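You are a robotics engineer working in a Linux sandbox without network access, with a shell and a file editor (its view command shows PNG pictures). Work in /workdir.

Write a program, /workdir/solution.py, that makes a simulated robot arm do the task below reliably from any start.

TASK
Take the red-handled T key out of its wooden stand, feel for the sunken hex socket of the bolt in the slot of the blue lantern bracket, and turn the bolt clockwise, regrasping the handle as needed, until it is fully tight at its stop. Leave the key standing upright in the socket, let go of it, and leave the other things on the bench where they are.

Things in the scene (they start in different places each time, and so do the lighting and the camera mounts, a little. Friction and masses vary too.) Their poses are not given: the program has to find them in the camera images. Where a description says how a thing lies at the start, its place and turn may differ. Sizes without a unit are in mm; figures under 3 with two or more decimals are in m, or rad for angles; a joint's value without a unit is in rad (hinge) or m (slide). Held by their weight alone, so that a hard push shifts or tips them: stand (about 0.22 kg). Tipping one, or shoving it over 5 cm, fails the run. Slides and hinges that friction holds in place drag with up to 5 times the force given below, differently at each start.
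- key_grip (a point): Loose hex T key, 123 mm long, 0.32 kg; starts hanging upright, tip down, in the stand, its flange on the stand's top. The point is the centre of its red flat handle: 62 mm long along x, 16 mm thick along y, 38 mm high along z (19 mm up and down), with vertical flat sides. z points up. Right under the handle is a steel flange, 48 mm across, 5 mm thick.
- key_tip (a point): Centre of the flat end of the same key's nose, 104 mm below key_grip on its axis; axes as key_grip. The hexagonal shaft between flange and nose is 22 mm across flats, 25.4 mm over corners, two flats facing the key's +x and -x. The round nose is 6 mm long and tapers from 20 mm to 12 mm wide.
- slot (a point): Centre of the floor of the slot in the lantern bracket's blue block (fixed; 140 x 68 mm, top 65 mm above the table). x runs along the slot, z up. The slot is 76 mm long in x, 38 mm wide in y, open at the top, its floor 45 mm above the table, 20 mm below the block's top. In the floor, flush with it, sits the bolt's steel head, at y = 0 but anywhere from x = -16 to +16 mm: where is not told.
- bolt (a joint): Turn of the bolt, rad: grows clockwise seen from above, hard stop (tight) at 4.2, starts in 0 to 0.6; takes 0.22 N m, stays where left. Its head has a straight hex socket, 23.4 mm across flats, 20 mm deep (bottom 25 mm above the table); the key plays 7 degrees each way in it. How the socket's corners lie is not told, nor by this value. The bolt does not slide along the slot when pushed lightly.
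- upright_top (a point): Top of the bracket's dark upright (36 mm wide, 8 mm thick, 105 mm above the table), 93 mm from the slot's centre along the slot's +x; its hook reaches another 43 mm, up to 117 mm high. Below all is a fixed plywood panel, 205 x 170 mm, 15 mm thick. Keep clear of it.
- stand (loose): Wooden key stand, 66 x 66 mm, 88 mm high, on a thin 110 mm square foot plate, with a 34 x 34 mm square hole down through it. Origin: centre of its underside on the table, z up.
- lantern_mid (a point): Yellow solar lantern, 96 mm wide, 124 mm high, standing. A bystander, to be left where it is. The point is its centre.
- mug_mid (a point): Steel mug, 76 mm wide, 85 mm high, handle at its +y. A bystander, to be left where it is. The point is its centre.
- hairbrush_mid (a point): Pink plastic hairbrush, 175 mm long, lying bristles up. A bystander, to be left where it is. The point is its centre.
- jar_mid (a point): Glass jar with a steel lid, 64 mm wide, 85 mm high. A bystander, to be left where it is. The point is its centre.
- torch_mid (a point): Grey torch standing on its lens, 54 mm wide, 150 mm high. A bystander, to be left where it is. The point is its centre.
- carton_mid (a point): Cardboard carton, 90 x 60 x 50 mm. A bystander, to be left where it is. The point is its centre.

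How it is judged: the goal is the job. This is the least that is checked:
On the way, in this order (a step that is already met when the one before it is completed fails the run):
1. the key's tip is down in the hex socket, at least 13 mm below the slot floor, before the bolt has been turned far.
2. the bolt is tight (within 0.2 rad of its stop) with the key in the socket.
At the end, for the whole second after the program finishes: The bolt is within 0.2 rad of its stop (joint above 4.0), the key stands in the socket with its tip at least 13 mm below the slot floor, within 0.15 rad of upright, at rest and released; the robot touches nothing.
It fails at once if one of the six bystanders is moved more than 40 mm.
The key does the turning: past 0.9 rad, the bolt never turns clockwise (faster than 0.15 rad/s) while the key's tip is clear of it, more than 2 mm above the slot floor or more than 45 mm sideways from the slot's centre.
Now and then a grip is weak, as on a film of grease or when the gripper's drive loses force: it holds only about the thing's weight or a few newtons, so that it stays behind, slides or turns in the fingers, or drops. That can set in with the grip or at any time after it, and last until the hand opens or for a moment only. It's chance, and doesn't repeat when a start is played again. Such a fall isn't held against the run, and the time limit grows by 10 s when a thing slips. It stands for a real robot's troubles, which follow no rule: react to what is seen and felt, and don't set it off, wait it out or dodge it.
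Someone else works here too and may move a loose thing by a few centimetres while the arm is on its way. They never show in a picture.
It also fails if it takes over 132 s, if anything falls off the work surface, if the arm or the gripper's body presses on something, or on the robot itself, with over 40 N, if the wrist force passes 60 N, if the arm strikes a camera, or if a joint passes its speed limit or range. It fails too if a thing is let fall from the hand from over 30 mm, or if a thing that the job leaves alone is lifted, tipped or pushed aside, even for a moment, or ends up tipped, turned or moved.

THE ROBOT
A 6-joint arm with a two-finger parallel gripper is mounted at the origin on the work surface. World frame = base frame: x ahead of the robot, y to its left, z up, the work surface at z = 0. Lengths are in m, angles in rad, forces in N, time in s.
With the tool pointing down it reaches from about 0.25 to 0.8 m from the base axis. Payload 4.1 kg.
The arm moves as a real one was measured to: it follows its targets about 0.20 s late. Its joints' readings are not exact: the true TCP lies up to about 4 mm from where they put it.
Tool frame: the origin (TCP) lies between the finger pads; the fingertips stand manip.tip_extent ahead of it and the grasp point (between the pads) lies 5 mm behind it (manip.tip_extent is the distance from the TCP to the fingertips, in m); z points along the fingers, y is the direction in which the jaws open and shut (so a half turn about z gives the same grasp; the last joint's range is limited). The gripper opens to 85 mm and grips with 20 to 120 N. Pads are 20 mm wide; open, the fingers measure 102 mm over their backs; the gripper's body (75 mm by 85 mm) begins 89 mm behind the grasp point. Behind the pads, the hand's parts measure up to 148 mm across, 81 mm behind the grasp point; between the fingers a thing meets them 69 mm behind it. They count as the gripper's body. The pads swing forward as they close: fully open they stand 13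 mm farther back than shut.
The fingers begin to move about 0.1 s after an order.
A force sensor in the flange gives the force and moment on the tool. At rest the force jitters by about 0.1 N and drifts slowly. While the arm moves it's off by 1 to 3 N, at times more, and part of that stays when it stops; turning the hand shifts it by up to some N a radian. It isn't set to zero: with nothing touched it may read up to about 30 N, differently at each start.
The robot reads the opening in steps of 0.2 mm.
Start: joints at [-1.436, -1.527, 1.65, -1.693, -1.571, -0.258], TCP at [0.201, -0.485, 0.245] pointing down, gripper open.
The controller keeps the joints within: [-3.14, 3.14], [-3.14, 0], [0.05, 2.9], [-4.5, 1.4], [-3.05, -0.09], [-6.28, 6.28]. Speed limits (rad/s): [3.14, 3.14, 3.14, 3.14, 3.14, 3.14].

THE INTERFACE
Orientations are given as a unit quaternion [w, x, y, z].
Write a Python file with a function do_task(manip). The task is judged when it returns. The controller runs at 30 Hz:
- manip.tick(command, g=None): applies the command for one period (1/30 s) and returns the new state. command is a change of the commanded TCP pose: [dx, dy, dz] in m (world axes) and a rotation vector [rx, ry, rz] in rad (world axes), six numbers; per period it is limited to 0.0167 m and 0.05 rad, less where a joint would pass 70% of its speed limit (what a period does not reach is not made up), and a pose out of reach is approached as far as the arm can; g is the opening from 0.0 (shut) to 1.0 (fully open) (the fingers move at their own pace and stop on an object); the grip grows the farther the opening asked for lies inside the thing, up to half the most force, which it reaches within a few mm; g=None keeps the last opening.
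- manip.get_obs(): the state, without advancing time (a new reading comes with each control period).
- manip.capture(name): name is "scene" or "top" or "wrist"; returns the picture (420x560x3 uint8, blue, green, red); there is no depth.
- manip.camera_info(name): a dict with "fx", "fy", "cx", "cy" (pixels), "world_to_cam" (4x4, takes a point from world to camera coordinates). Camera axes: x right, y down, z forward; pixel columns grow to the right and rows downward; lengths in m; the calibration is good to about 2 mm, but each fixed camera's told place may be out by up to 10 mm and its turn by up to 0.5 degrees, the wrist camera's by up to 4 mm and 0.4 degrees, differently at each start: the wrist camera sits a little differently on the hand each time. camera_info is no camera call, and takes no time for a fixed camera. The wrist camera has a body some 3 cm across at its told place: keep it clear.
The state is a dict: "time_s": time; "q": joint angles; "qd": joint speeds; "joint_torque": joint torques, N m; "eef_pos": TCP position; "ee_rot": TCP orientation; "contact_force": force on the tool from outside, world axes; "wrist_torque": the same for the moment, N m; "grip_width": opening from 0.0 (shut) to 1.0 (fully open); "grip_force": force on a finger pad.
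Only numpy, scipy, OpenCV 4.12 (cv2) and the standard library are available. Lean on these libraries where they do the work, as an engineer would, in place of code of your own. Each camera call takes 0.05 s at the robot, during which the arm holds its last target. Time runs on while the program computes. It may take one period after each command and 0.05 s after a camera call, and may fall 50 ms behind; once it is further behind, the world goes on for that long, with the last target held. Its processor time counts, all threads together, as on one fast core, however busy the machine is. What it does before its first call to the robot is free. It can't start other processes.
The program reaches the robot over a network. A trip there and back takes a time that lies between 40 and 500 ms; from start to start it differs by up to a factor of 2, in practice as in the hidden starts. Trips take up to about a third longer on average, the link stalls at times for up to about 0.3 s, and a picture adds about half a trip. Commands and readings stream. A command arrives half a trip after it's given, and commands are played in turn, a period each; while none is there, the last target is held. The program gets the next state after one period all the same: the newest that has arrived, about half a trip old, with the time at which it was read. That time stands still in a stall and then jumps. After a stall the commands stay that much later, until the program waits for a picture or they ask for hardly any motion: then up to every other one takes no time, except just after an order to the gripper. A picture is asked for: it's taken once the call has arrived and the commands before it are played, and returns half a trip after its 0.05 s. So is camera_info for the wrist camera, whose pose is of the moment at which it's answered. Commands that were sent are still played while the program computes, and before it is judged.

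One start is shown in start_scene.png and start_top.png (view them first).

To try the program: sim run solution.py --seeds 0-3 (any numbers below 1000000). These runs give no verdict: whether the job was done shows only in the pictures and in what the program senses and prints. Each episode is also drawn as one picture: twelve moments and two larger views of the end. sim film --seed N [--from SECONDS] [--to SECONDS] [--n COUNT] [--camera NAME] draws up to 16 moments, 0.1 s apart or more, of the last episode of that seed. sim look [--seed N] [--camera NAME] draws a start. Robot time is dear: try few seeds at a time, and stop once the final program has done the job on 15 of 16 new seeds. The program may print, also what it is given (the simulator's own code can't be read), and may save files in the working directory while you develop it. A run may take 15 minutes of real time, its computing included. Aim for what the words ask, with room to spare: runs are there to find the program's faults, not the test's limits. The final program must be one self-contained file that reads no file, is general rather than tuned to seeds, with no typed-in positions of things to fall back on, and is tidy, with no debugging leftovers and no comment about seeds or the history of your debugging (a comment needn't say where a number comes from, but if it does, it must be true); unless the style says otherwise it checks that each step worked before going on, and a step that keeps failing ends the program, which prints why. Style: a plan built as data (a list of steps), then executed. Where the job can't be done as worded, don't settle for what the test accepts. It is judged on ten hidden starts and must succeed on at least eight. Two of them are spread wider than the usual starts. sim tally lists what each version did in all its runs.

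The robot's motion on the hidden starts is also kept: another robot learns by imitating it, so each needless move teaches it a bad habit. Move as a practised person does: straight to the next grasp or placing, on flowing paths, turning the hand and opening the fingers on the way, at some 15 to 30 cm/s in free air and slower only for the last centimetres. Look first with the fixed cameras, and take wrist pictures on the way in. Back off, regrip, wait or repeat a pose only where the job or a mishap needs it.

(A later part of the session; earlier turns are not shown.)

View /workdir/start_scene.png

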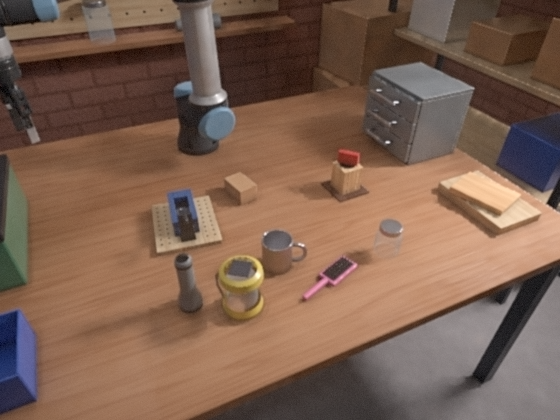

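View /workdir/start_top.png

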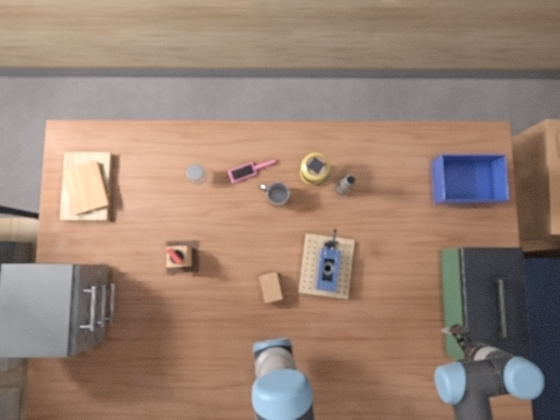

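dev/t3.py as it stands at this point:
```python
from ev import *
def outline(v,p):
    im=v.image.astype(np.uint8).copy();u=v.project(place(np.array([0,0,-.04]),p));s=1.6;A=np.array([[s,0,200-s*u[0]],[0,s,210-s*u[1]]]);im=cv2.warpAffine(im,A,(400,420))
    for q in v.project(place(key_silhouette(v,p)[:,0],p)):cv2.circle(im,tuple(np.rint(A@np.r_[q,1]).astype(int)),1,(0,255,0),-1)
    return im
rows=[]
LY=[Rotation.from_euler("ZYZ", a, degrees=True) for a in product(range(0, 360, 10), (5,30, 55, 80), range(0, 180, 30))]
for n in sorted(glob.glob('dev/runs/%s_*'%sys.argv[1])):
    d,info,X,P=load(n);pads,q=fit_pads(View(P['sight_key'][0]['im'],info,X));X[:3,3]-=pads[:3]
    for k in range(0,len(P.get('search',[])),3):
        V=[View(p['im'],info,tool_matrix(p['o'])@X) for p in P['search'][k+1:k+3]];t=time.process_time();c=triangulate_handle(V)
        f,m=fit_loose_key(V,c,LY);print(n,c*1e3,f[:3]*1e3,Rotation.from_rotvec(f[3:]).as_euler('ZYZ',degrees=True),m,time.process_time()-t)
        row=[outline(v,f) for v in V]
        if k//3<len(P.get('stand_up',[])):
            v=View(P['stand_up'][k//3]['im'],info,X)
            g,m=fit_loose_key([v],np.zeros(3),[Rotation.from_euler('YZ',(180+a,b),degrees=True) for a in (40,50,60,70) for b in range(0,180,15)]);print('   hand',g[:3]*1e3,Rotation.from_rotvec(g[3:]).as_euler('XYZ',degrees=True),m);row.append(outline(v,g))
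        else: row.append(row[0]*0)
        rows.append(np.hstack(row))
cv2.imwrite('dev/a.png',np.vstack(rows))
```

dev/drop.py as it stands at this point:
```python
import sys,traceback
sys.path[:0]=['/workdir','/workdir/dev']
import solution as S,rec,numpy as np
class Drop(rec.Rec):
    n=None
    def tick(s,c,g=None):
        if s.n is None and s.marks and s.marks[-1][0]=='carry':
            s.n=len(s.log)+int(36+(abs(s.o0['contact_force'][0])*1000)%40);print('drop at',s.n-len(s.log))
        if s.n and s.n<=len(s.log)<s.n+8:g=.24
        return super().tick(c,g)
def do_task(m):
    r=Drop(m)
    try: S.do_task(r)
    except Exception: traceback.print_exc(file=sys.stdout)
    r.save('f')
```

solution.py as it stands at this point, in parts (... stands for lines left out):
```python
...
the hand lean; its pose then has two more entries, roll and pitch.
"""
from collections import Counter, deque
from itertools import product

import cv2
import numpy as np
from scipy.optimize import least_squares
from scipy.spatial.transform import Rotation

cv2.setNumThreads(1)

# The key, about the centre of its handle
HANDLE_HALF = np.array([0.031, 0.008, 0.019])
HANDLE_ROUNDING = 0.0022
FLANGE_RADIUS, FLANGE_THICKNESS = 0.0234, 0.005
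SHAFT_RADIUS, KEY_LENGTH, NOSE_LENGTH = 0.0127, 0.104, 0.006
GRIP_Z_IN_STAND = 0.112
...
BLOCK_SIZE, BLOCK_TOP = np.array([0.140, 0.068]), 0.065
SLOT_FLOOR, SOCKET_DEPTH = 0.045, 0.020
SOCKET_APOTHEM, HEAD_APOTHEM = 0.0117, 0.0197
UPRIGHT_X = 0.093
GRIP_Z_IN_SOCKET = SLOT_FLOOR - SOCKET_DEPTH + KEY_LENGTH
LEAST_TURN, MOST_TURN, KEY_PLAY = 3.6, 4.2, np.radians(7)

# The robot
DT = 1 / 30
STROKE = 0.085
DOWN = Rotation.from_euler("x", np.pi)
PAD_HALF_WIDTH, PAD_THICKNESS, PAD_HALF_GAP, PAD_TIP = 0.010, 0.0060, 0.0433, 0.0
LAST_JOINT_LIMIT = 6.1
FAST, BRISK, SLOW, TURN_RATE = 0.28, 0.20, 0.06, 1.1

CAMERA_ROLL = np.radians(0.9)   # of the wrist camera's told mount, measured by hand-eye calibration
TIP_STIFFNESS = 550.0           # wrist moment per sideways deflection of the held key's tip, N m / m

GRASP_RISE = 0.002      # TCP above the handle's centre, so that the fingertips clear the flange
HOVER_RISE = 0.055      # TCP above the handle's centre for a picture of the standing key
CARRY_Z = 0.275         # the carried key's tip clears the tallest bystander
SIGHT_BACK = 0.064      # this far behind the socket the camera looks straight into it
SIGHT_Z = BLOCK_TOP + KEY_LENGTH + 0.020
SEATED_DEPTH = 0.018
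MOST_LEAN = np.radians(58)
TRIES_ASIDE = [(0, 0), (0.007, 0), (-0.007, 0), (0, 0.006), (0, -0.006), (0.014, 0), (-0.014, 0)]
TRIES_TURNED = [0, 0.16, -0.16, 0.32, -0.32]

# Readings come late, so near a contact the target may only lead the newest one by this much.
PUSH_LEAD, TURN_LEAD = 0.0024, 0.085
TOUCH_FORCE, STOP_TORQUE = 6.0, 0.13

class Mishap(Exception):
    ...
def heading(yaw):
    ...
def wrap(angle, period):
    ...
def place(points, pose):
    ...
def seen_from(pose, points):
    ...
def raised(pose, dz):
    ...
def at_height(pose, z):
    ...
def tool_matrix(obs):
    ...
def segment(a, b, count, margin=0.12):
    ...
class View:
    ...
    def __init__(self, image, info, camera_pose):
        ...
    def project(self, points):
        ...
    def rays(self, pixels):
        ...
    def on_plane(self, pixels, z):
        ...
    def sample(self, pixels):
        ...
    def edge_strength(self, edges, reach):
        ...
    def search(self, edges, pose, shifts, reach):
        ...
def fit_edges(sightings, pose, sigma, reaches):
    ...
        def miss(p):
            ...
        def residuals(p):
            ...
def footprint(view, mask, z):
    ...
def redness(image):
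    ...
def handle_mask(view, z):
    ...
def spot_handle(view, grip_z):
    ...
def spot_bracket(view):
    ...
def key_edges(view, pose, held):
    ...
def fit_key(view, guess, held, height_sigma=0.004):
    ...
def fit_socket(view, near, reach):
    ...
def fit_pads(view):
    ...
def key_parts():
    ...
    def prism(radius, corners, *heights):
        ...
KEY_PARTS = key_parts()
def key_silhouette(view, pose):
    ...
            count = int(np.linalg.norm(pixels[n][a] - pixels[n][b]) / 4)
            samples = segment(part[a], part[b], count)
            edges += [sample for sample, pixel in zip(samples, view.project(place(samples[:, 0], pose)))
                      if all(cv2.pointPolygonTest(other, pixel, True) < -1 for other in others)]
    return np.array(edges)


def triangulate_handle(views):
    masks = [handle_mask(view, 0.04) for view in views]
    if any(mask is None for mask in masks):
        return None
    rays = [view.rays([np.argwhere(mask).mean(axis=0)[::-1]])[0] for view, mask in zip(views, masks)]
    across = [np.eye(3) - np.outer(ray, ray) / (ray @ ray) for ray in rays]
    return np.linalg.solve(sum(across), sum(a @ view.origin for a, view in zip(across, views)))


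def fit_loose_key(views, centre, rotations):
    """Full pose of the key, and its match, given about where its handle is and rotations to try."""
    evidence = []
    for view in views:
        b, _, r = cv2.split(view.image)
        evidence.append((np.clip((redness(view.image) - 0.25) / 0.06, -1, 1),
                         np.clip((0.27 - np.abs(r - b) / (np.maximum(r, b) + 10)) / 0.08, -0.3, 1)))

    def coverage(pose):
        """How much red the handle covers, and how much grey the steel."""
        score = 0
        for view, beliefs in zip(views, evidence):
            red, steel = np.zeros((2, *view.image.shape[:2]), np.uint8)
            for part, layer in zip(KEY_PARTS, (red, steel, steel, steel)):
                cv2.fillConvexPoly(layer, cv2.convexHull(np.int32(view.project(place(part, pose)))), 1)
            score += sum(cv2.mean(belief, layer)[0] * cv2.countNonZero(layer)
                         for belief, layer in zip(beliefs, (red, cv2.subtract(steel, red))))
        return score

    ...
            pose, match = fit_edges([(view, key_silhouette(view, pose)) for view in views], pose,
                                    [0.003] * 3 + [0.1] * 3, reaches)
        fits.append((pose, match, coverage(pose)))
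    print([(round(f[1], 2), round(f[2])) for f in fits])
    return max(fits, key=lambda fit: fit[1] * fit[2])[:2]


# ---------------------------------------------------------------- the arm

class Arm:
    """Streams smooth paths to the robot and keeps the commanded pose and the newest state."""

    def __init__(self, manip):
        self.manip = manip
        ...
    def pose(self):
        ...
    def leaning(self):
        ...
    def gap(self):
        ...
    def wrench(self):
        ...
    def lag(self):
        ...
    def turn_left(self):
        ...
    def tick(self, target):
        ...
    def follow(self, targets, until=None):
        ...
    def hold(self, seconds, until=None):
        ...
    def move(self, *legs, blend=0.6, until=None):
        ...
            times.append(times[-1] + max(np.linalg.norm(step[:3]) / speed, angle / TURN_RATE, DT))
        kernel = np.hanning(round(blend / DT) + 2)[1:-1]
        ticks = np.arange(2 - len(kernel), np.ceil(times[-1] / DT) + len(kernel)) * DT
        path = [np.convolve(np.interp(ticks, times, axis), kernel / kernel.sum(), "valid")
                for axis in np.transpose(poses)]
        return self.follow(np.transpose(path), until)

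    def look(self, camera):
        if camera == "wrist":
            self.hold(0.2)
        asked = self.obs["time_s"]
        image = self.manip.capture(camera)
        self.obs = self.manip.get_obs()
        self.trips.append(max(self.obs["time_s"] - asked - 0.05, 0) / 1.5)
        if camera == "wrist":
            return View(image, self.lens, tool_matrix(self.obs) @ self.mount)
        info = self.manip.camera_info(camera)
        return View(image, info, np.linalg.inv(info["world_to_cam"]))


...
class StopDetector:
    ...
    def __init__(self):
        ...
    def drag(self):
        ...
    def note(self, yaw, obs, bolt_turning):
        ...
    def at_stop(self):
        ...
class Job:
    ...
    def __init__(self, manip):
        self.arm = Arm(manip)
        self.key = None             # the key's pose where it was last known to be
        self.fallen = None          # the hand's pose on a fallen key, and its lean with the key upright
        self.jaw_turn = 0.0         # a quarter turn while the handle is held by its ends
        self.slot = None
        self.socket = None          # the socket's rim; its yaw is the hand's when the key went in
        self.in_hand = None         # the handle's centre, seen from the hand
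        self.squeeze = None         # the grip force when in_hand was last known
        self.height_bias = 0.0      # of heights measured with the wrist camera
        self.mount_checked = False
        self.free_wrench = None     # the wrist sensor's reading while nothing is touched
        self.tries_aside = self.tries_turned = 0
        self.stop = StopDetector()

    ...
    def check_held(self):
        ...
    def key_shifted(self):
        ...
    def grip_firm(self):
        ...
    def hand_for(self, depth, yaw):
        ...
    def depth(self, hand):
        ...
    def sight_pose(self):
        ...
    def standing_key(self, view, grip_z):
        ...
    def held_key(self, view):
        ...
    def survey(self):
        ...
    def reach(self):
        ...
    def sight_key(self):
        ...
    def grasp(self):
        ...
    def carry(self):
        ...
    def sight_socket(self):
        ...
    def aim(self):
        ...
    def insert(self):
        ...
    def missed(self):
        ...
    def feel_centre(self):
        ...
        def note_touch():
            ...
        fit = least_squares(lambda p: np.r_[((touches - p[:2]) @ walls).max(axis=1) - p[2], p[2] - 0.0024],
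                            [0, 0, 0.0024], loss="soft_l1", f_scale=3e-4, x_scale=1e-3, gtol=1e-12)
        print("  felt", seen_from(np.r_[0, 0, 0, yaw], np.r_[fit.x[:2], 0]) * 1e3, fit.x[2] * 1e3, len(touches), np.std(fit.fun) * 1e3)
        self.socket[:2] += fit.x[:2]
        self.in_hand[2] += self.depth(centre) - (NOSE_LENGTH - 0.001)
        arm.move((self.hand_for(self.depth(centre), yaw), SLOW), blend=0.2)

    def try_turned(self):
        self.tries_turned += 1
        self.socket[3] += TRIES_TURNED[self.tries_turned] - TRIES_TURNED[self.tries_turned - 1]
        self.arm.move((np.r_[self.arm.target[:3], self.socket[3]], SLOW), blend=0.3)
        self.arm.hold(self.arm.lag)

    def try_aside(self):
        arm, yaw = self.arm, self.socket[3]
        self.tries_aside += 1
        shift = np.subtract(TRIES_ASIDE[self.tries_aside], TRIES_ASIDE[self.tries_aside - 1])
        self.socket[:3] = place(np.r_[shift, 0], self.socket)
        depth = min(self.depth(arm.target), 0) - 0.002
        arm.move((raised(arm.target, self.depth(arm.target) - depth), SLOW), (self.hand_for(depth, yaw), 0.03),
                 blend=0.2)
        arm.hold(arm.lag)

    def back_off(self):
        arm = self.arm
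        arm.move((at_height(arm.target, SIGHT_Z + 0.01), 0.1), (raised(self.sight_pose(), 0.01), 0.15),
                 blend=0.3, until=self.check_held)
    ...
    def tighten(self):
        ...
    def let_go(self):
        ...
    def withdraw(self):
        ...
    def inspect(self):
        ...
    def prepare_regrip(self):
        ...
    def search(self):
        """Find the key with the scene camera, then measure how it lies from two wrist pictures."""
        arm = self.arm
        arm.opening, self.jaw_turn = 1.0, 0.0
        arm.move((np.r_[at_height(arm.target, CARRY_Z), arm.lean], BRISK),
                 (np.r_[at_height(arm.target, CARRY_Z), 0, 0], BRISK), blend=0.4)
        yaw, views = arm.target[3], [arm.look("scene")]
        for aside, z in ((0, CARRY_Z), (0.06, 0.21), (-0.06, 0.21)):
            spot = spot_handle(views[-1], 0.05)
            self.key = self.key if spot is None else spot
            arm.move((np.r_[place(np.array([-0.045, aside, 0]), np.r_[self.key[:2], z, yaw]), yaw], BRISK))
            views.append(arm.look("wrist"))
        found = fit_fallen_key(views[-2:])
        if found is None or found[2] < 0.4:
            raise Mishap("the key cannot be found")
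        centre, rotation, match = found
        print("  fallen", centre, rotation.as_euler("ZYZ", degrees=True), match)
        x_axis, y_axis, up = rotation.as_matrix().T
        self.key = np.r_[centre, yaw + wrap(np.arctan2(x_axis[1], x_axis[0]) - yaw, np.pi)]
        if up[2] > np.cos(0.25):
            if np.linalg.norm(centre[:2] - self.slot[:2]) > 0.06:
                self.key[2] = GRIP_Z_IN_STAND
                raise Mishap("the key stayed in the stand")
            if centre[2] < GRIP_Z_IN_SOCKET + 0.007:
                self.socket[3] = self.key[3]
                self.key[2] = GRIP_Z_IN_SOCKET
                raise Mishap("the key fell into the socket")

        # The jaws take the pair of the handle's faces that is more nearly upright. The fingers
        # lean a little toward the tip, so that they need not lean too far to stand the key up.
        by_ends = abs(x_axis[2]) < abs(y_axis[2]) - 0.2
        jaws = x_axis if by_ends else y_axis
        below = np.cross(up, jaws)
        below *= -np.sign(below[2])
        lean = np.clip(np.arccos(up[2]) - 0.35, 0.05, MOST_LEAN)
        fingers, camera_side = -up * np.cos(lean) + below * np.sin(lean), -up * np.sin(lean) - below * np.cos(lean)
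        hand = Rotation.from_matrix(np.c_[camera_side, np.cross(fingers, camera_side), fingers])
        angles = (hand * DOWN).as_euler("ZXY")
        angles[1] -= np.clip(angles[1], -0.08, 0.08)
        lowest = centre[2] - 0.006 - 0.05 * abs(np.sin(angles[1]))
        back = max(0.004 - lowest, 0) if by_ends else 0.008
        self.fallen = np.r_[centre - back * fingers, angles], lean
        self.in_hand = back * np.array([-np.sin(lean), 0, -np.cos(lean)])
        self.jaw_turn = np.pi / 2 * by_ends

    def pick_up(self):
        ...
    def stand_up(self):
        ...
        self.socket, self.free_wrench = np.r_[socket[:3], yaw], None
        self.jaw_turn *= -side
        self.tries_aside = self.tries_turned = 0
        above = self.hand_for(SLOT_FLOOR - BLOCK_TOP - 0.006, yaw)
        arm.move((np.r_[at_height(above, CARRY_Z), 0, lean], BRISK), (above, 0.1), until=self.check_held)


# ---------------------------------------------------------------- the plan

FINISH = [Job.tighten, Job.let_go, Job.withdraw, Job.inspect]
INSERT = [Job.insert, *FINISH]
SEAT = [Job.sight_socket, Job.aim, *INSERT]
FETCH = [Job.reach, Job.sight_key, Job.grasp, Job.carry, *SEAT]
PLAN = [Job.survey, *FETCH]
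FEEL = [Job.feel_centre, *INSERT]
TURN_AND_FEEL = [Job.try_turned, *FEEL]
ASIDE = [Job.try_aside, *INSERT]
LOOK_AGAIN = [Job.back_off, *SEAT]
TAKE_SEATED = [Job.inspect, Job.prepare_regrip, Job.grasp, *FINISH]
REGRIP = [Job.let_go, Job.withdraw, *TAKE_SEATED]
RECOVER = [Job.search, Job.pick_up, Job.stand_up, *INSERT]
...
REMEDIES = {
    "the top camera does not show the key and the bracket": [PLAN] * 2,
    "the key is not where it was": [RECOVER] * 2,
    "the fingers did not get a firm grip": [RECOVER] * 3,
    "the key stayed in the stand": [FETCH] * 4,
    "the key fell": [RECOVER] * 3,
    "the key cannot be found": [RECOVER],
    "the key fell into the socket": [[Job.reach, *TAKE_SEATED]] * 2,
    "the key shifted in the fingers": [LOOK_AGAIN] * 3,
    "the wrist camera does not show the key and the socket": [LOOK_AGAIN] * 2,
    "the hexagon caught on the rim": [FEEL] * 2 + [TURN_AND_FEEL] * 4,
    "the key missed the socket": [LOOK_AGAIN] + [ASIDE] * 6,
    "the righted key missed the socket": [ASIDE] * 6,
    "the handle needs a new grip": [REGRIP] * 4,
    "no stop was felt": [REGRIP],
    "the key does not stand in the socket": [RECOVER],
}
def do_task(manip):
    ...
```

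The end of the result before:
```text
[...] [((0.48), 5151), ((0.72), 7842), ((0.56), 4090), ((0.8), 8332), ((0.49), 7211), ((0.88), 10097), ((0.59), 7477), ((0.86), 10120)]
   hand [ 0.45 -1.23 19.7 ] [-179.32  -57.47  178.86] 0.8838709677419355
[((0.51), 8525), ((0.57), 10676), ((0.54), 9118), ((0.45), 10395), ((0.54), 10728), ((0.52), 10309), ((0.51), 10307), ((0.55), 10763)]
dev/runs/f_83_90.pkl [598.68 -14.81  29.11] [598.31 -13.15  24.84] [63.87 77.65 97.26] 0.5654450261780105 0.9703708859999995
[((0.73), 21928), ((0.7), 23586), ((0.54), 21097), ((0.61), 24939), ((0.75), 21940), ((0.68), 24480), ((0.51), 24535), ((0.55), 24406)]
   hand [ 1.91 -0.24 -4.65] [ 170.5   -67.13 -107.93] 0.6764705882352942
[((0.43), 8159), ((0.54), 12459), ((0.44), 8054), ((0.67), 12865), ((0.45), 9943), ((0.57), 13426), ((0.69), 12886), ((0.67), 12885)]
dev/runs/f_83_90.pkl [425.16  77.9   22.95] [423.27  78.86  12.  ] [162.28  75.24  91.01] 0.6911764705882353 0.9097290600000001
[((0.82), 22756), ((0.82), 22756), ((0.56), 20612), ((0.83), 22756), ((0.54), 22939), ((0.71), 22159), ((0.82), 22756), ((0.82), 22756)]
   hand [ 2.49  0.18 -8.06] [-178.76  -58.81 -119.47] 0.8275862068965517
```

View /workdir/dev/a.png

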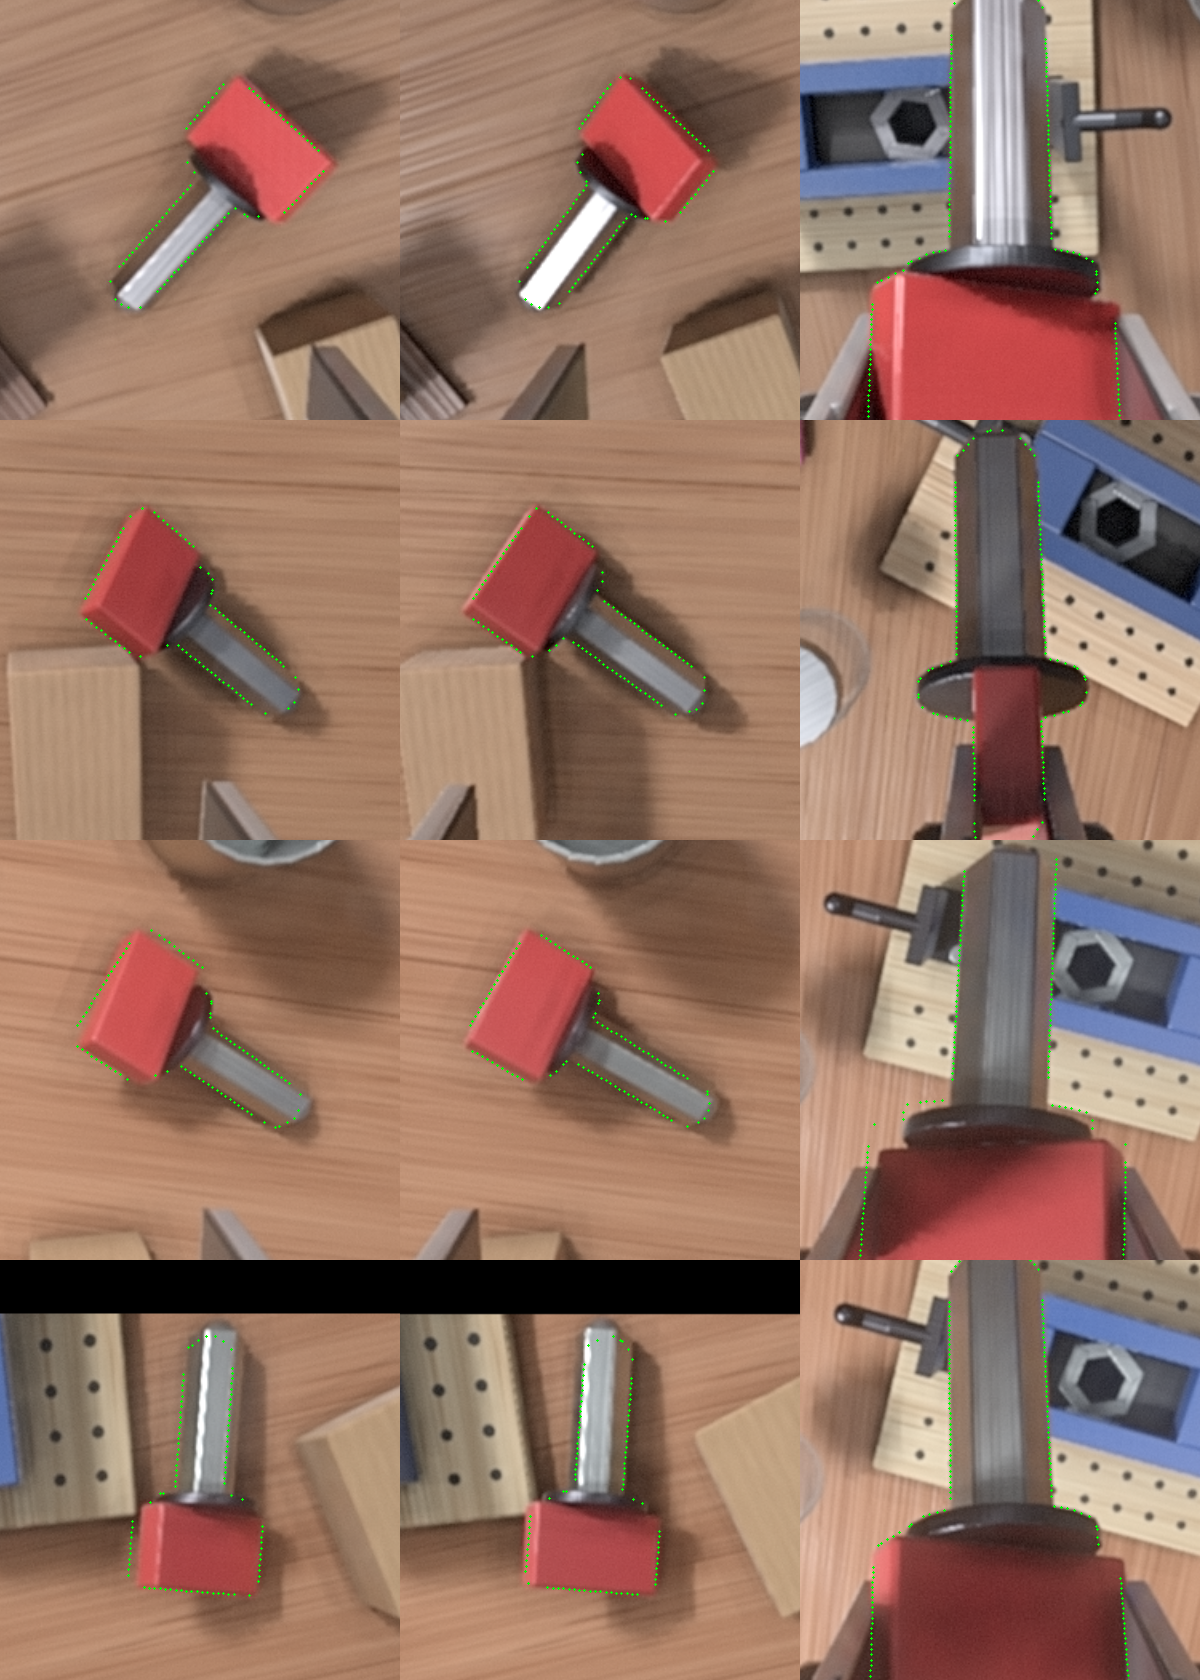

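```bash
cd /workdir; python3 - <<'E'
s=open('solution.py').read()
def rep(a,b):
    global s
    assert s.count(a)==1,a
    s=s.replace(a,b)
def between(a,b,new):
    global s
    i=s.index(a);j=s.index(b,i) if b else len(s);s=s[:i]+new+s[j:]
between("    def coverage(pose):","# ---------------------------------------------------------------- the arm",'''    def misfit(pose):
        """Lower the more red the handle covers, and the more grey the steel."""
        score = 0
        for view, beliefs in zip(views, evidence):
            red, steel = np.zeros((2, *view.image.shape[:2]), np.uint8)
            for part, layer in zip(KEY_PARTS, (red, steel, steel, steel)):
                cv2.fillConvexPoly(layer, cv2.convexHull(np.int32(16 * view.project(place(part, pose)))), 1, shift=4)
            score -= sum(cv2.mean(belief, layer)[0] * cv2.countNonZero(layer)
                         for belief, layer in zip(beliefs, (red, cv2.subtract(steel, red))))
        return score

    scale = np.array([0.005] * 3 + [0.15] * 3)
    fits = []
    for start in sorted((np.r_[centre, rotation.as_rotvec()] for rotation in rotations), key=misfit)[:5]:
        options = dict(initial_simplex=start + scale * np.r_[np.eye(6), np.full((1, 6), -0.4)], maxfev=300)
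        pose = minimize(misfit, start, method="Nelder-Mead", options=options).x
        p0 = pose
        for reaches in ((4, 3), (3, 2)):
            pose, match = fit_edges([(view, key_silhouette(view, pose)) for view in views], pose, scale / 4, reaches)
        print("      ", p0[:3] * 1e3, Rotation.from_rotvec(p0[3:]).as_euler("ZYZ", degrees=True), misfit(p0), pose[:3] * 1e3, Rotation.from_rotvec(pose[3:]).as_euler("ZYZ", degrees=True), round(match, 2), misfit(pose))
        fits.append((pose, match))
    return min(fits, key=lambda fit: (1 + fit[1]) * misfit(fit[0]))


''')
rep("import least_squares","import least_squares, minimize")
open('solution.py','w').write(s)
E
python3 dev/t3.py f | sed 's/np.float64//g'
```

View /workdir/dev/a.png

```text
       [552.21   9.27  25.94] [-56.65  80.66  60.23] -12489.624410079792 [551.07  10.58  24.95] [-55.97  78.77  58.87] 0.74 -12060.988170428202
       [552.16   9.73  26.31] [-57.15  79.6   87.62] -12177.976305721328 [551.95   9.92  16.08] [-56.69  79.93  78.76] 0.54 -11622.602356303483
       [552.31   9.28  26.29] [-56.39  79.46  61.86] -12436.825637632981 [551.05  10.59  25.06] [-55.96  78.31  58.87] 0.75 -12006.766482142732
       [550.41   8.6   28.16] [-60.16  84.06 109.92] -11785.946593724191 [551.14  11.02  24.35] [-57.55  73.42  89.42] 0.52 -11713.296159420162
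       [551.59   9.19  25.36] [-57.15  81.6   92.84] -12107.092158457264 [551.48   9.19  15.52] [-56.74  81.9   68.11] 0.7 -11907.699362102896
dev/runs/f_188_65.pkl [551.81   9.54  25.35] [551.07  10.58  24.95] [-55.97  78.77  58.87] 0.7407407407407407 1.242044743
       [  7.92  -0.01 -19.32] [-174.54   86.76  -98.12] -29951.20583865419 [  6.98   2.92 -16.51] [-177.03   92.56  -93.15] 0.45 -29113.012463346124
       [  7.82  -0.79 -19.66] [-173.8    82.3   -97.68] -30037.572908151895 [  8.85   1.88 -20.24] [-175.76   89.12  -95.16] 0.42 -29385.27563976869
       [  5.65   2.97 -15.2 ] [-177.9    73.8   -84.23] -28925.518734276295 [  6.22   5.49 -15.98] [-179.04   86.39  -89.61] 0.5 -27705.70966631174
       [ 10.5   -1.56 -27.24] [-176.07   73.32  -96.44] -30180.6235017851 [ 11.14  -0.67 -26.96] [-176.71   76.49  -92.61] 0.43 -29579.27117743343
       [ 16.64   0.36 -49.02] [174.1   39.68 -80.04] -34222.43685807288 [ 16.68  -0.06 -49.14] [174.57  39.99 -79.66] 0.18 -34117.54140399024
   hand [ 11.14  -0.67 -26.96] [ 13.42 -76.11 101.2 ] 0.43205574912891986
       [479.48 -54.69  21.91] [ 54.15  80.31 125.44] -12215.251526646316 [479.22 -54.79  17.42] [ 54.47  81.46 123.73] 0.72 -12077.234025459737
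       [479.55 -54.7   21.07] [ 54.66  80.86 125.17] -12210.335638731718 [479.24 -54.78  17.4 ] [ 54.46  81.48 123.75] 0.72 -12078.478498946875
       [478.61 -54.06  18.43] [ 55.66  83.43 110.27] -11723.573190513998 [479.19 -54.81  16.94] [ 54.53  81.6  123.44] 0.72 -12066.282541833818
       [478.51 -54.26  19.75] [55.76 82.19 95.75] -11551.541689034551 [478.53 -54.39  13.73] [ 56.42  78.14 100.23] 0.45 -11216.67523728311
       [477.76 -53.76  21.93] [57.64 85.4  65.75] -11151.151253204793 [478.69 -54.44  20.3 ] [55.27 81.36 73.09] 0.55 -11018.082177139819
dev/runs/f_80_10.pkl [478.82 -54.82  21.28] [479.19 -54.81  16.94] [ 54.53  81.6  123.44] 0.723404255319149 1.1935244209999998
       [ 8.11 -0.39  3.49] [177.48 113.72 178.49] -11811.922411829231 [ 3.91 -1.14 14.6 ] [178.04 109.63 178.5 ] 0.51 -10980.458413235843
       [8.78 1.16 5.38] [ 176.28  111.5  -178.86] -11876.364880479872 [ 5.23 -1.15 17.41] [177.74 104.17 178.12] 0.54 -10992.97096798569
       [7.91 0.16 5.38] [176.94 113.07 179.19] -11869.593090645969 [ 3.98 -1.13 14.65] [177.99 109.42 178.43] 0.5 -10980.012471549213
       [7.29 1.67 8.12] [ 175.98  113.07 -178.02] -11879.053028104827 [ 2.84 -0.53 18.53] [177.89 112.32 178.78] 0.55 -11173.438879778609
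       [7.17 1.42 8.1 ] [ 176.35  113.41 -178.37] -11881.861721633002 [ 2.73 -0.57 19.14] [177.95 111.92 178.73] 0.47 -11132.938932349905
   hand [ 2.84 -0.53 18.53] [-174.87  -67.58 -175.67] 0.5480225988700564
       [598.91 -14.14  28.86] [ 65.11  78.14 121.17] -11446.931028969586 [598.63 -13.03  25.99] [ 66.02  79.55 120.99] 0.86 -11247.37170217
       [597.98 -14.34  27.36] [ 67.83  78.43 101.07] -11244.803094953299 [598.68 -13.1   24.49] [67.86 75.03 92.75] 0.52 -10787.914398973808
       [598.82 -14.5   28.29] [ 65.75  78.9  122.92] -11453.772112369537 [598.65 -13.02  26.06] [ 66.03  79.94 121.21] 0.86 -11250.616062421352
       [597.15 -14.73  28.56] [70.48 85.13 70.7 ] -10780.07512267679 [599.7  -13.31  28.92] [70.21 82.08 79.35] 0.41 -10351.57541183196
       [598.45 -14.69  29.56] [67.54 77.71 93.14] -11155.486058807 [599.   -13.05  25.81] [68.55 77.9  93.89] 0.5 -10823.996912097558
dev/runs/f_83_90.pkl [598.68 -14.81  29.11] [598.65 -13.02  26.06] [ 66.03  79.94 121.21] 0.8645833333333334 1.1770891470000002
       [ 2.   -1.03 -8.15] [177.68  97.04 -70.26] -28097.912715209648 [ 2.2  -0.02 -4.47] [177.12  93.45 -77.93] 0.44 -27022.834092639387
       [ 1.86 -0.82 -7.85] [178.07  92.3  -75.93] -28196.64140611887 [ 1.58  0.29 -3.66] [176.98  90.91 -78.68] 0.47 -27174.72022338584
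       [  9.57  -3.08 -30.52] [-177.55   45.33  -97.83] -29550.442953139547 [ 11.72  -4.58 -30.77] [-176.3    43.53  -99.1 ] 0.34 -28782.770013768226
       [ 1.18 -0.57 -7.08] [178.1   90.01 -76.77] -28246.967997862026 [ 0.97  0.57 -3.02] [176.94  87.69 -79.67] 0.47 -27260.042691286653
       [  4.05  -1.37 -13.74] [179.24  81.65 -80.39] -28421.310976305977 [  4.95  -2.45 -12.03] [-179.61   77.3   -86.45] 0.5 -27117.681298989803
   hand [  4.95  -2.45 -12.03] [  1.73 -77.29  95.33] 0.5
       [425.    77.44  26.8 ] [164.01  77.83  65.04] -14206.598948044702 [424.35  77.5   24.77] [162.97  80.42  62.23] 0.81 -14018.415225068107
       [425.3   77.57  24.34] [163.22  77.3   93.34] -13903.39210709557 [424.06  79.08  15.57] [161.62  73.98  97.52] 0.65 -13176.35815358162
       [425.24  77.87  23.07] [163.09  77.85  94.89] -13897.509136777371 [423.89  79.11  14.84] [161.64  74.63  97.35] 0.64 -13146.248603060842
       [424.68  77.24  24.9 ] [163.65  78.19  63.41] -14172.841283168644 [424.32  77.51  24.53] [162.83  79.98  62.42] 0.79 -14028.184819074348
       [425.28  76.96  27.32] [163.74  76.51  83.35] -13986.037354338914 [424.35  77.54  24.54] [162.7   79.37  63.02] 0.75 -14041.47932519205
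dev/runs/f_83_90.pkl [425.16  77.9   22.95] [424.35  77.5   24.77] [162.97  80.42  62.23] 0.8104265402843602 1.282021287
       [-0.08 -2.11 -2.64] [176.28  87.47 -79.48] -25868.931709825993 [ 1.91 -2.69 -5.13] [175.69  96.15 -79.32] 0.46 -25458.39168842882
       [ 2.18 -2.26 -3.54] [ 176.22   98.32 -105.29] -24577.134727006778 [ 5.16 -3.91 -9.83] [177.04 104.09 -88.48] 0.46 -24426.68115169555
       [ 2.4  -2.9  -4.79] [176.59  94.97 -70.19] -26004.417462628335 [ 2.71 -3.01 -6.46] [175.87  98.74 -78.47] 0.46 -25411.222951237112
       [ 2.73 -2.98 -6.31] [176.73  93.69 -76.06] -25932.258082788438 [ 2.73 -3.   -6.5 ] [175.86  98.77 -78.6 ] 0.46 -25395.910661820322
       [ 4.34 -3.52 -7.79] [ 177.43  100.56 -101.24] -24816.55630035326 [  5.94  -3.58 -12.37] [177.64 105.62 -80.04] 0.56 -25448.475482702255
   hand [  5.94  -3.58 -12.37] [-171.62  -74.2   -71.34] 0.5550660792951542
```

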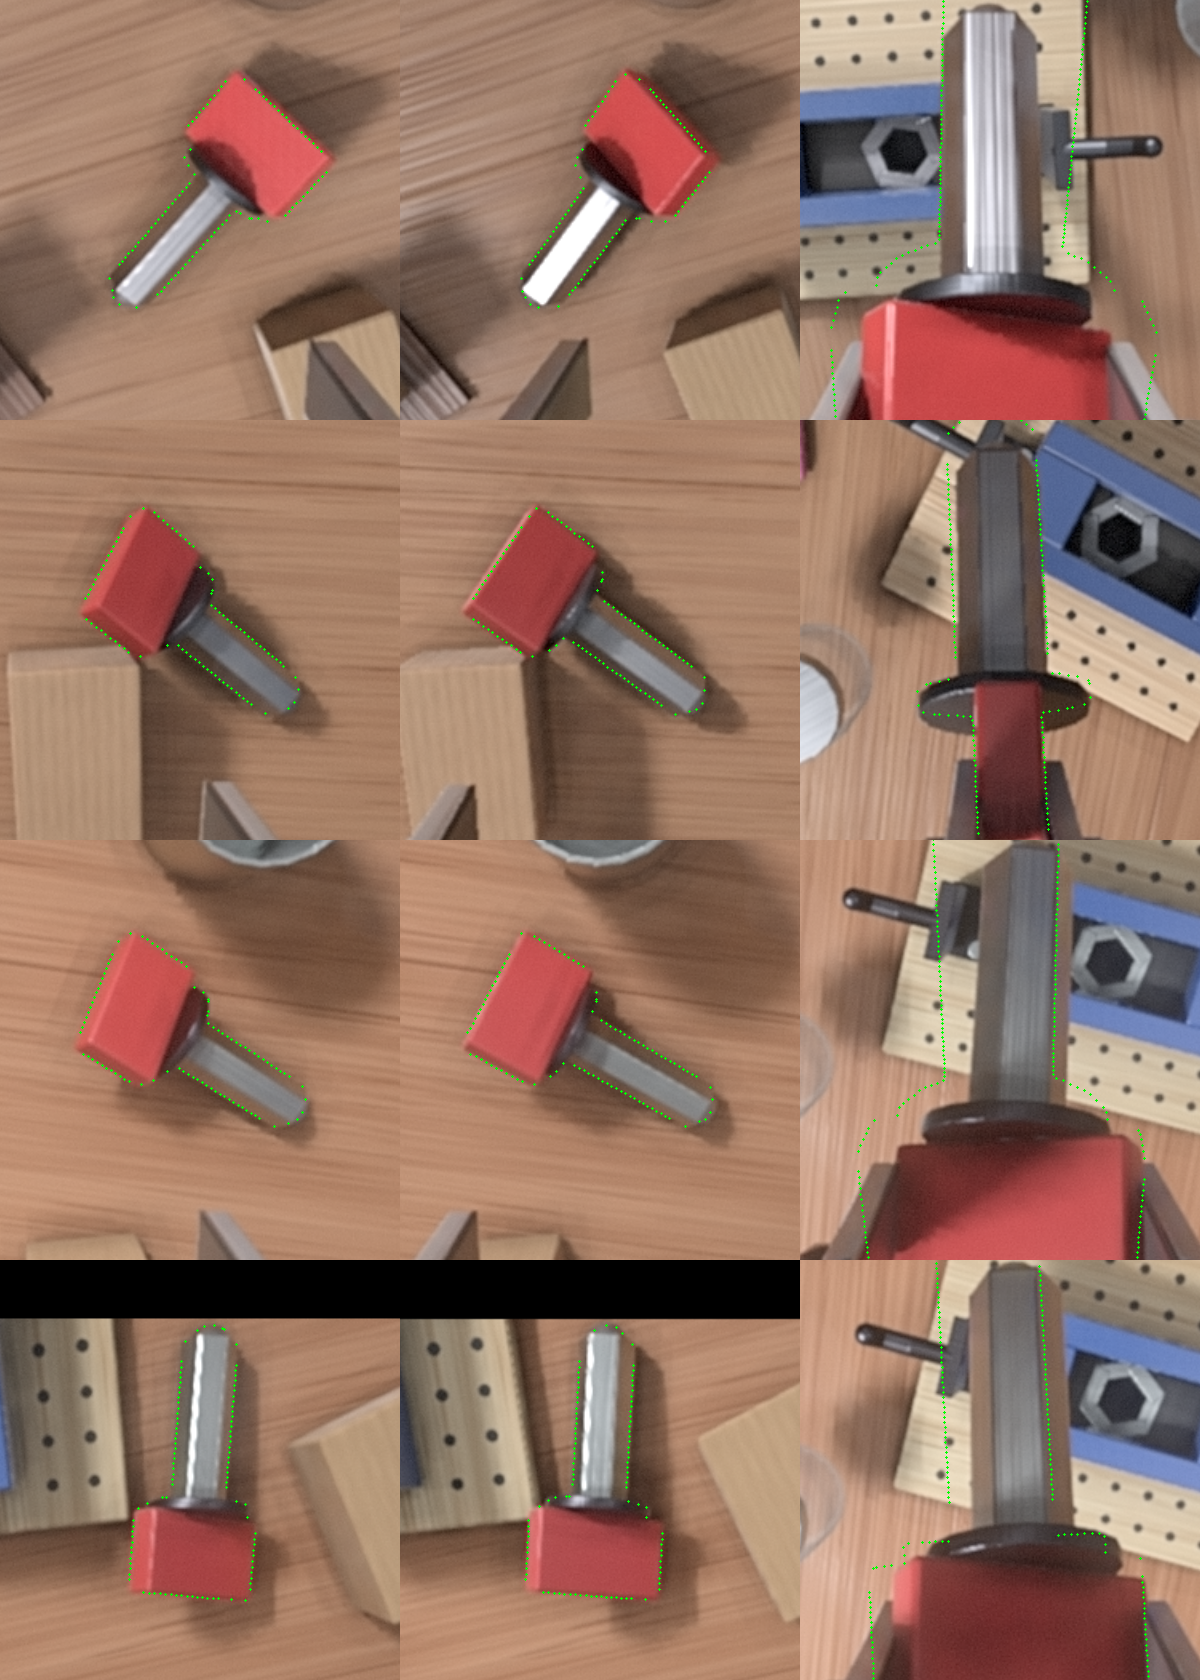

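```bash
cd /workdir; python3 - <<'E'
s=open('solution.py').read()
def rep(a,b):
    global s
    assert s.count(a)==1,a
    s=s.replace(a,b)
def between(a,b,new):
    global s
    i=s.index(a);j=s.index(b,i) if b else len(s);s=s[:i]+new+s[j:]
between("def triangulate_handle","# ---------------------------------------------------------------- the arm",'''def fit_fallen_key(views):
    """Full pose of the key from pictures taken at different places, or None."""
    masks = [handle_mask(view, 0.04) for view in views]
    if any(mask is None for mask in masks):
        return None
    rays = [view.rays([np.argwhere(mask).mean(axis=0)[::-1]])[0] for view, mask in zip(views, masks)]
    across = [np.eye(3) - np.outer(ray, ray) / (ray @ ray) for ray in rays]
    centre = np.linalg.solve(sum(across), sum(a @ view.origin for a, view in zip(across, views)))
    if not 0 < centre[2] < 0.18:
        return None
    evidence = []
    for view in views:
        b, _, r = cv2.split(view.image)
        evidence.append((np.clip((redness(view.image) - 0.25) / 0.06, -1, 1),
                         np.clip((0.27 - np.abs(r - b) / (np.maximum(r, b) + 10)) / 0.08, -0.3, 1)))

    def misfit(pose):
        """Lower the more red the handle covers, and the more grey the steel."""
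        score = 0
        for view, beliefs in zip(views, evidence):
            red, steel = np.zeros((2, *view.image.shape[:2]), np.uint8)
            for part, layer in zip(KEY_PARTS, (red, steel, steel, steel)):
                cv2.fillConvexPoly(layer, cv2.convexHull(np.int32(16 * view.project(place(part, pose)))), 1, shift=4)
            score -= sum(cv2.mean(belief, layer)[0] * cv2.countNonZero(layer)
                         for belief, layer in zip(beliefs, (red, cv2.subtract(steel, red))))
        return score

    tilts = (80,) if centre[2] < 0.035 else (5, 30, 55, 80)     # a handle this low lies on the bench
    starts = [np.r_[centre, Rotation.from_euler("ZYZ", angles, degrees=True).as_rotvec()]
              for angles in product(range(0, 360, 10), tilts, range(0, 180, 30))]
    simplex = np.r_[np.eye(6), np.full((1, 6), -0.4)] * ([0.005] * 3 + [0.15] * 3)
    fits = [minimize(misfit, start, method="Nelder-Mead", options=dict(initial_simplex=start + simplex, maxfev=300))
            for start in sorted(starts, key=misfit)[:5]]
    return min(fits, key=lambda fit: fit.fun).x


def fit_picked_key(view, guess):
    """Full pose in the tool frame of a key that was picked up lying, and its match."""
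    fits = []
    for depth, pitch in product((-0.006, 0, 0.006), (-0.1, 0, 0.1)):
        rotation = Rotation.from_euler("y", pitch) * Rotation.from_rotvec(guess[3:])
        pose = np.r_[guess[0], 0, guess[2] + depth, rotation.as_rotvec()]
        for reaches in ((10, 7), (5, 4), (3, 2)):
            pose, match = fit_edges([(view, key_silhouette(view, pose))], pose, [0.002] * 3 + [0.06] * 3, reaches)
        fits.append((pose, match))
    print("   ", [round(float(f[1]), 2) for f in fits])
    return max(fits, key=lambda fit: fit[1])


def plan_pickup(key):
    """The hand's full pose for taking a fallen key by its handle, or None if it cannot reach.

    The jaws stay nearly level. The fingers lean a little toward the tip, so that they need not
    lean too far to stand the key up.
    """
    rotation = Rotation.from_rotvec(key[3:])
    x_axis, y_axis, up = rotation.as_matrix().T
    tilt = np.arccos(up[2])
    level = np.cross(up, [0, 0, 1]) / np.sin(tilt)
    face = x_axis if abs(x_axis @ level) > abs(y_axis @ level) and tilt > 0.3 else y_axis
    twist = wrap(np.arctan2(np.cross(level, face) @ up, level @ face), np.pi)
    most_twist = np.arcsin(min(0.2 / np.sin(tilt), 1))
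    jaws = Rotation.from_rotvec(np.clip(twist, -most_twist, most_twist) * up).apply(level)
    below = np.cross(up, jaws)
    for lean in np.arange(np.clip(tilt - 0.38, 0.05, 1.1), MOST_LEAN, 0.04):
        fingers = -up * np.cos(lean) + below * np.sin(lean)
        camera_side = -up * np.sin(lean) - below * np.cos(lean)
        if np.linalg.norm((key[:3] - WRIST_TO_TCP * fingers)[:2]) > LEAST_WRIST_RADIUS:
            hand = Rotation.from_matrix(np.c_[camera_side, np.cross(fingers, camera_side), fingers])
            return np.r_[key[:2], max(key[2], 0.024), (hand * DOWN).as_euler("ZXY")]
    return None


''')
rep("MOST_LEAN = np.radians(58)\n","MOST_LEAN = np.radians(72)\n")
rep("LAST_JOINT_LIMIT = 6.1\n","LAST_JOINT_LIMIT = 6.1\nWRIST_TO_TCP, LEAST_WRIST_RADIUS = 0.294, 0.29      # nearer to the base the arm meets itself\n")
rep('''    def look(self, camera):
        if camera == "wrist":
            self.hold(0.2)
''','''    def look(self, camera, settle=0.2):
        if camera == "wrist":
            self.hold(settle)
''')
rep("        self.fallen = None          # the hand's pose on a fallen key, and its lean with the key upright\n        self.jaw_turn = 0.0         # a quarter turn while the handle is held by its ends\n",
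"        self.fallen = None          # the full pose of a fallen key; in the tool frame once it is picked up\n        self.key_turn = 0.0         # of the handle against the hand's yaw, while the hand leans\n")
s=s.replace("jaw_turn","key_turn")
rep('''        self.arm.move((np.r_[self.arm.target[:3], self.socket[3]], SLOW), blend=0.3)
        self.arm.hold(self.arm.lag)
''','''        arm.hold(arm.lag)
        before = arm.wrench
        arm.move((self.hand_for(self.depth(arm.target), self.socket[3]), SLOW), blend=0.3)
        arm.hold(arm.lag)
        self.free_wrench += arm.wrench - before
''')
rep("    def try_turned(self):\n","    def try_turned(self):\n        arm = self.arm\n")
between("            views.append(arm.look(\"wrist\"))","# ---------------------------------------------------------------- the plan",'''            views.append(arm.look("wrist", settle=0.4))
        self.fallen = fit_fallen_key(views[-2:])
        if self.fallen is None:
            raise Mishap("the key cannot be found")
        centre, (x_axis, _, up) = self.fallen[:3], Rotation.from_rotvec(self.fallen[3:]).as_matrix().T
        print("  fallen", centre, Rotation.from_rotvec(self.fallen[3:]).as_euler("ZYZ", degrees=True))
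        self.key = np.r_[centre, yaw + wrap(np.arctan2(x_axis[1], x_axis[0]) - yaw, np.pi)]
        at_bracket = np.linalg.norm(centre[:2] - self.slot[:2]) < 0.04
        if not at_bracket and abs(centre[2] - GRIP_Z_IN_STAND) < 0.015 and up[2] > 0.85:
            self.key[2] = GRIP_Z_IN_STAND
            raise Mishap("the key stayed in the stand")
        if at_bracket and abs(centre[2] - GRIP_Z_IN_SOCKET) < 0.008 and up[2] > 0.95:
            self.key[2] = GRIP_Z_IN_SOCKET
            self.socket = at_height(self.key, SLOT_FLOOR)
            raise Mishap("the key fell into the socket")

    def pick_up(self):
        arm, grip = self.arm, plan_pickup(self.fallen)
        if grip is None:
            raise Mishap("the key lies too near the base to be stood up")
        backward = np.r_[Rotation.from_euler("ZXY", grip[3:]).apply([0, 0, 1]), 0, 0, 0]
        before = grip + 0.06 * backward
        arm.move((np.r_[before[:2], 0.21, before[3:]], BRISK), (before, 0.15), (grip + 0.02 * backward, SLOW))
        free = arm.wrench
        if arm.move((grip, PUSH_LEAD / arm.lag), blend=0.2, until=lambda: np.linalg.norm((arm.wrench - free)[:3]) > 8):
            arm.tick(np.r_[arm.pose[:3], grip[3:]] + 0.002 * backward)
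        arm.opening = 0.0
        if not arm.hold(arm.lag + 1.0, until=lambda: arm.obs["grip_force"] > 45 and arm.gap > 0.008):
            raise Mishap("the key fell")
        print("  picked", arm.gap, arm.wrench - free)
        to_tool = Rotation.from_quat(arm.obs["ee_rot"], scalar_first=True).inv()
        self.fallen = np.r_[to_tool.apply(self.fallen[:3] - arm.obs["eef_pos"]),
                            (to_tool * Rotation.from_rotvec(self.fallen[3:])).as_rotvec()]

    def stand_up(self):
        """Carry the key to the bracket, sight it and the socket, and lean the hand until the key is upright."""
        arm = self.arm
        outward = np.arctan2(self.slot[1], self.slot[0])
        side = 1 if outward < 0 else -1     # the wrist goes across the reach, toward the bench's middle
        yaw = outward / 2 + side * np.pi / 2
        sight = np.r_[place(np.array([-0.05, -0.08 * side, 0]), np.r_[self.slot[:2], CARRY_Z, yaw]), yaw]
        arm.move((at_height(arm.target, 0.21), 0.15), (np.r_[sight, 0, 0], BRISK), until=self.check_held)
        view = arm.look("wrist", settle=0.4)
        self.check_held()
        socket, socket_match = fit_socket(view, self.slot[:2], 0.045)
        key, key_match = fit_picked_key(View(view.image, arm.lens, arm.mount), self.fallen)
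        key_yaw, *lean = (Rotation.from_rotvec(key[3:]).inv() * DOWN).as_euler("ZXY") * [-1, 1, 1]
        print("  socket", socket, socket_match, "key", self.fallen[:3] * 1e3, key[:3] * 1e3, np.degrees([key_yaw, *lean]), key_match)
        if socket_match < 0.65 or key_match < 0.5 or lean[1] > MOST_LEAN + 0.1:
            raise Mishap("the picked-up key cannot be lined up with the socket")
        self.in_hand = (Rotation.from_euler("XY", lean) * DOWN).apply(key[:3])
        yaw += wrap(socket[3] - key_yaw - yaw, np.pi / 3)
        self.key_turn = self.slot[3] + wrap(yaw + key_yaw - self.slot[3], np.pi) - yaw
        self.socket, self.free_wrench = np.r_[socket[:3], yaw], None
        self.tries_aside = self.tries_turned = 0
        above = self.hand_for(SLOT_FLOOR - BLOCK_TOP - 0.004, yaw)
        arm.move((np.r_[at_height(above, CARRY_Z), lean], BRISK), (above, 0.1), until=self.check_held)


''')
open('solution.py','w').write(s)
E
python3 - <<'E'
import sys;sys.path.insert(0,'/workdir')
from solution import *
np.set_printoptions(precision=3,suppress=True)
for a in[(10,80,60),(200,80,120),(90,40,20),(45,5,70),(180,80,60)]:
    k=np.r_[.45,0,.027,Rotation.from_euler('ZYZ',a,degrees=True).as_rotvec()];g=plan_pickup(k);print(a,g if g is None else np.degrees(g[3:]))
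E
rm dev/runs/f_*; sim run dev/drop.py --seeds 15-18
```

```text
(10, 80, 60) [-172.063   11.537  -21.564]
(200, 80, 120) [ 22.063 -11.537 -21.564]
(90, 40, 20) [-75.921 -11.537 -20.343]
(45, 5, 70) [-65.07   -4.698   1.151]
(180, 80, 60) [ -2.063  11.537 -21.564]
seed 15: ran (64.28 s, 1.17 s of it while the program computed)
  peaks (forces smoothed over 0.04 s; joint_speed as a share of its limit): {'wrist_N': 9.92, 'joint_speed': 0.48}
  printed:
      pads [ 0.417  -4.6931 -2.9038 12.1036] 0.82
      key [0.3748 0.2519 0.1127 0.0589] 0.7796610169491526
      moved [  6.141    1.322    0.6968 -37.9517]
    drop at 69
    10.2 s, carry: the key fell
      fallen [ 0.3845 -0.1593  0.0286] [-160.2436   79.0206  117.5726]
      picked 0.05813044496487119 [ 2.1948  1.3729  8.4586  0.0913 -1.6769  0.0847]
        [0.75, 0.74, 0.58, 0.76, 0.76, 0.57, 0.75, 0.75, 0.58]
      socket [ 0.622  -0.1311  0.045   0.7026] 0.8882375955581665 key [-0.5679 -0.7394  0.398 ] [-0.8052 -0.1997  3.1378] [-71.638    0.2271  57.259 ] 0.7604166666666666
      blocked 0.0073464830761909355 [-0.2066 -0.1455  6.1872 -1.3502 -0.3396 -0.1411]
    42.6 s, insert: the hexagon caught on the rim
      felt [-1.3488 -0.3063  0.    ] 2.8579927300959294 51 0.5687634965891918
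      in [ 0.9515 -0.2838  0.2467 -0.035  -0.0233 -0.029 ]
    48.3 s, tighten: the handle needs a new grip
      key [ 0.6225 -0.1291  0.1296  0.685 ] 0.7966101694915254
      end [-0.2597  3.1668] -0.1082469343464676
      stop 3.9991774852239397 0.994639639022666 0.07999597807725856
      key [ 0.6232 -0.1299  0.1325 -0.1891] 0.8220338983050848
      end [ 0.6923 -0.7872] 2.784761987170703
    The bolt is tight and the key stands in its socket.
    /workdir/dev/runs/f_32_65.pkl
seed 16: stopped at 23.01 s: the force at the wrist passed 60 N (23.01 s, 0.72 s of it while the program computed)
  peaks (forces smoothed over 0.04 s; joint_speed as a share of its limit): {'wrist_N': 61.01, 'joint_speed': 0.39}
  printed:
      pads [-2.0817 -1.7533 -0.9151 16.5333] 0.58
      key [ 0.4595 -0.3324  0.1135  0.1509] 0.8813559322033898
      moved [ 11.761    1.7271   1.5162 -49.8713]
    drop at 61
    9.1 s, carry: the key fell
      fallen [ 0.6012 -0.0175  0.0296] [ 63.9463  78.3143 122.2025]
seed 17: ran (77.69 s, 1.06 s of it while the program computed)
  peaks (forces smoothed over 0.04 s; joint_speed as a share of its limit): {'wrist_N': 13.44, 'joint_speed': 0.59}
  printed:
      pads [ 2.1569 -1.2976 -3.035  19.0302] 0.83
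      key [ 0.4869  0.2193  0.1112 -0.2922] 0.8135593220338984
      moved [13.5611 -4.4947 -0.7524 -2.5074]
    drop at 42
    9.0 s, carry: the key fell
      fallen [0.5529 0.0091 0.0284] [-56.6368  79.0898  59.2358]
      picked 0.05813044496487119 [-0.8466 -2.7026 14.982   0.4548  2.1335  0.3718]
        [0.76, 0.76, 0.53, 0.76, 0.75, 0.52, 0.76, 0.77, 0.77]
      socket [ 0.5211 -0.1756  0.045   0.2342] 0.8842850923538208 key [ 0.2521 -0.0228  0.6904] [-2.3544  0.1983 10.4769] [-113.8163   -0.4531   59.7361] 0.7671957671957672
      blocked 0.009426319693721458 [-2.4119 -0.7695  6.6728 -1.8553  0.9478 -0.1965]
    41.8 s, insert: the hexagon caught on the rim
      felt [-2.3699  0.5514  0.    ] 2.2966005652973607 45 0.4275917085047575
      blocked 0.006114069266105826 [-2.2137  0.0522  6.8394 -1.6964  1.0638 -0.3279]
    45.4 s, insert: the hexagon caught on the rim
      felt [-1.4235  0.1705  0.    ] 2.4040518531937827 51 0.4602463735155087
      blocked 0.006117689103360465 [-1.7336  0.8598  7.1727 -1.5378  1.0041 -0.3584]
    49.1 s, insert: the hexagon caught on the rim
      felt [0.2104 4.5102 0.    ] 4.90879179839868 42 1.0346355433392196
      blocked 0.005271999781227938 [ 3.929  -0.8875  6.0575 -1.9368 -0.6338  1.2755]
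    54.1 s, insert: the hexagon caught on the rim
    58.4 s, feel_centre: the righted key missed the socket
      blocked 5.7077856071336645e-05 [ 2.9748 -1.5721  7.1513 -2.2038 -0.1538  1.0698]
    60.5 s, insert: the righted key missed the socket
      blocked 2.1749164893970167e-05 [ 3.0363  0.4013  6.7697 -1.8801 -0.0885  0.8387]
    62.8 s, insert: the righted key missed the socket
      blocked -0.00022624926731721262 [ 3.0989 -0.1067  6.1647 -1.6673 -0.323   0.8951]
    65.0 s, insert: the righted key missed the socket
      blocked 0.005722974592968827 [ 2.8717  0.3294  6.3537 -1.8489 -0.1593  0.876 ]
    68.6 s, insert: the hexagon caught on the rim
    73.0 s, feel_centre: the righted key missed the socket
      blocked -0.0018334206481108776 [ 2.7112 -3.6956  7.2009 -3.1228 -0.2382  1.041 ]
    74.4 s, insert: the righted key missed the socket
      blocked -0.0041149521880611325 [ 2.3375  6.9809  8.246  -0.6723 -0.0269  0.6091]
    76.1 s, insert: the righted key missed the socket
    No remedy is left: giving up.
    /workdir/dev/runs/f_188_65.pkl
seed 18: stopped at 23.26 s: the force at the wrist passed 60 N (23.26 s, 0.75 s of it while the program computed)
  peaks (forces smoothed over 0.04 s; joint_speed as a share of its limit): {'wrist_N': 60.57, 'joint_speed': 0.41}
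  printed:
      pads [-1.922  -0.2922 -3.7998 16.17  ] 0.68
      key [ 0.364  -0.3136  0.1106  0.0592] 0.8559322033898306
      moved [ -3.4589 -11.8876  -1.3671 -64.3451]
    drop at 49
    7.9 s, carry: the key fell
      fallen [ 0.4803 -0.054   0.0263] [ 54.2258  80.6016 126.8626]
seed 15 drawn, picture: /workdir/pics/film_43_15.png
seed 16 drawn, picture: /workdir/pics/film_43_16.png
seed 17 drawn, picture: /workdir/pics/film_43_17.png
seed 18 drawn, picture: /workdir/pics/film_43_18.png
4 run
```

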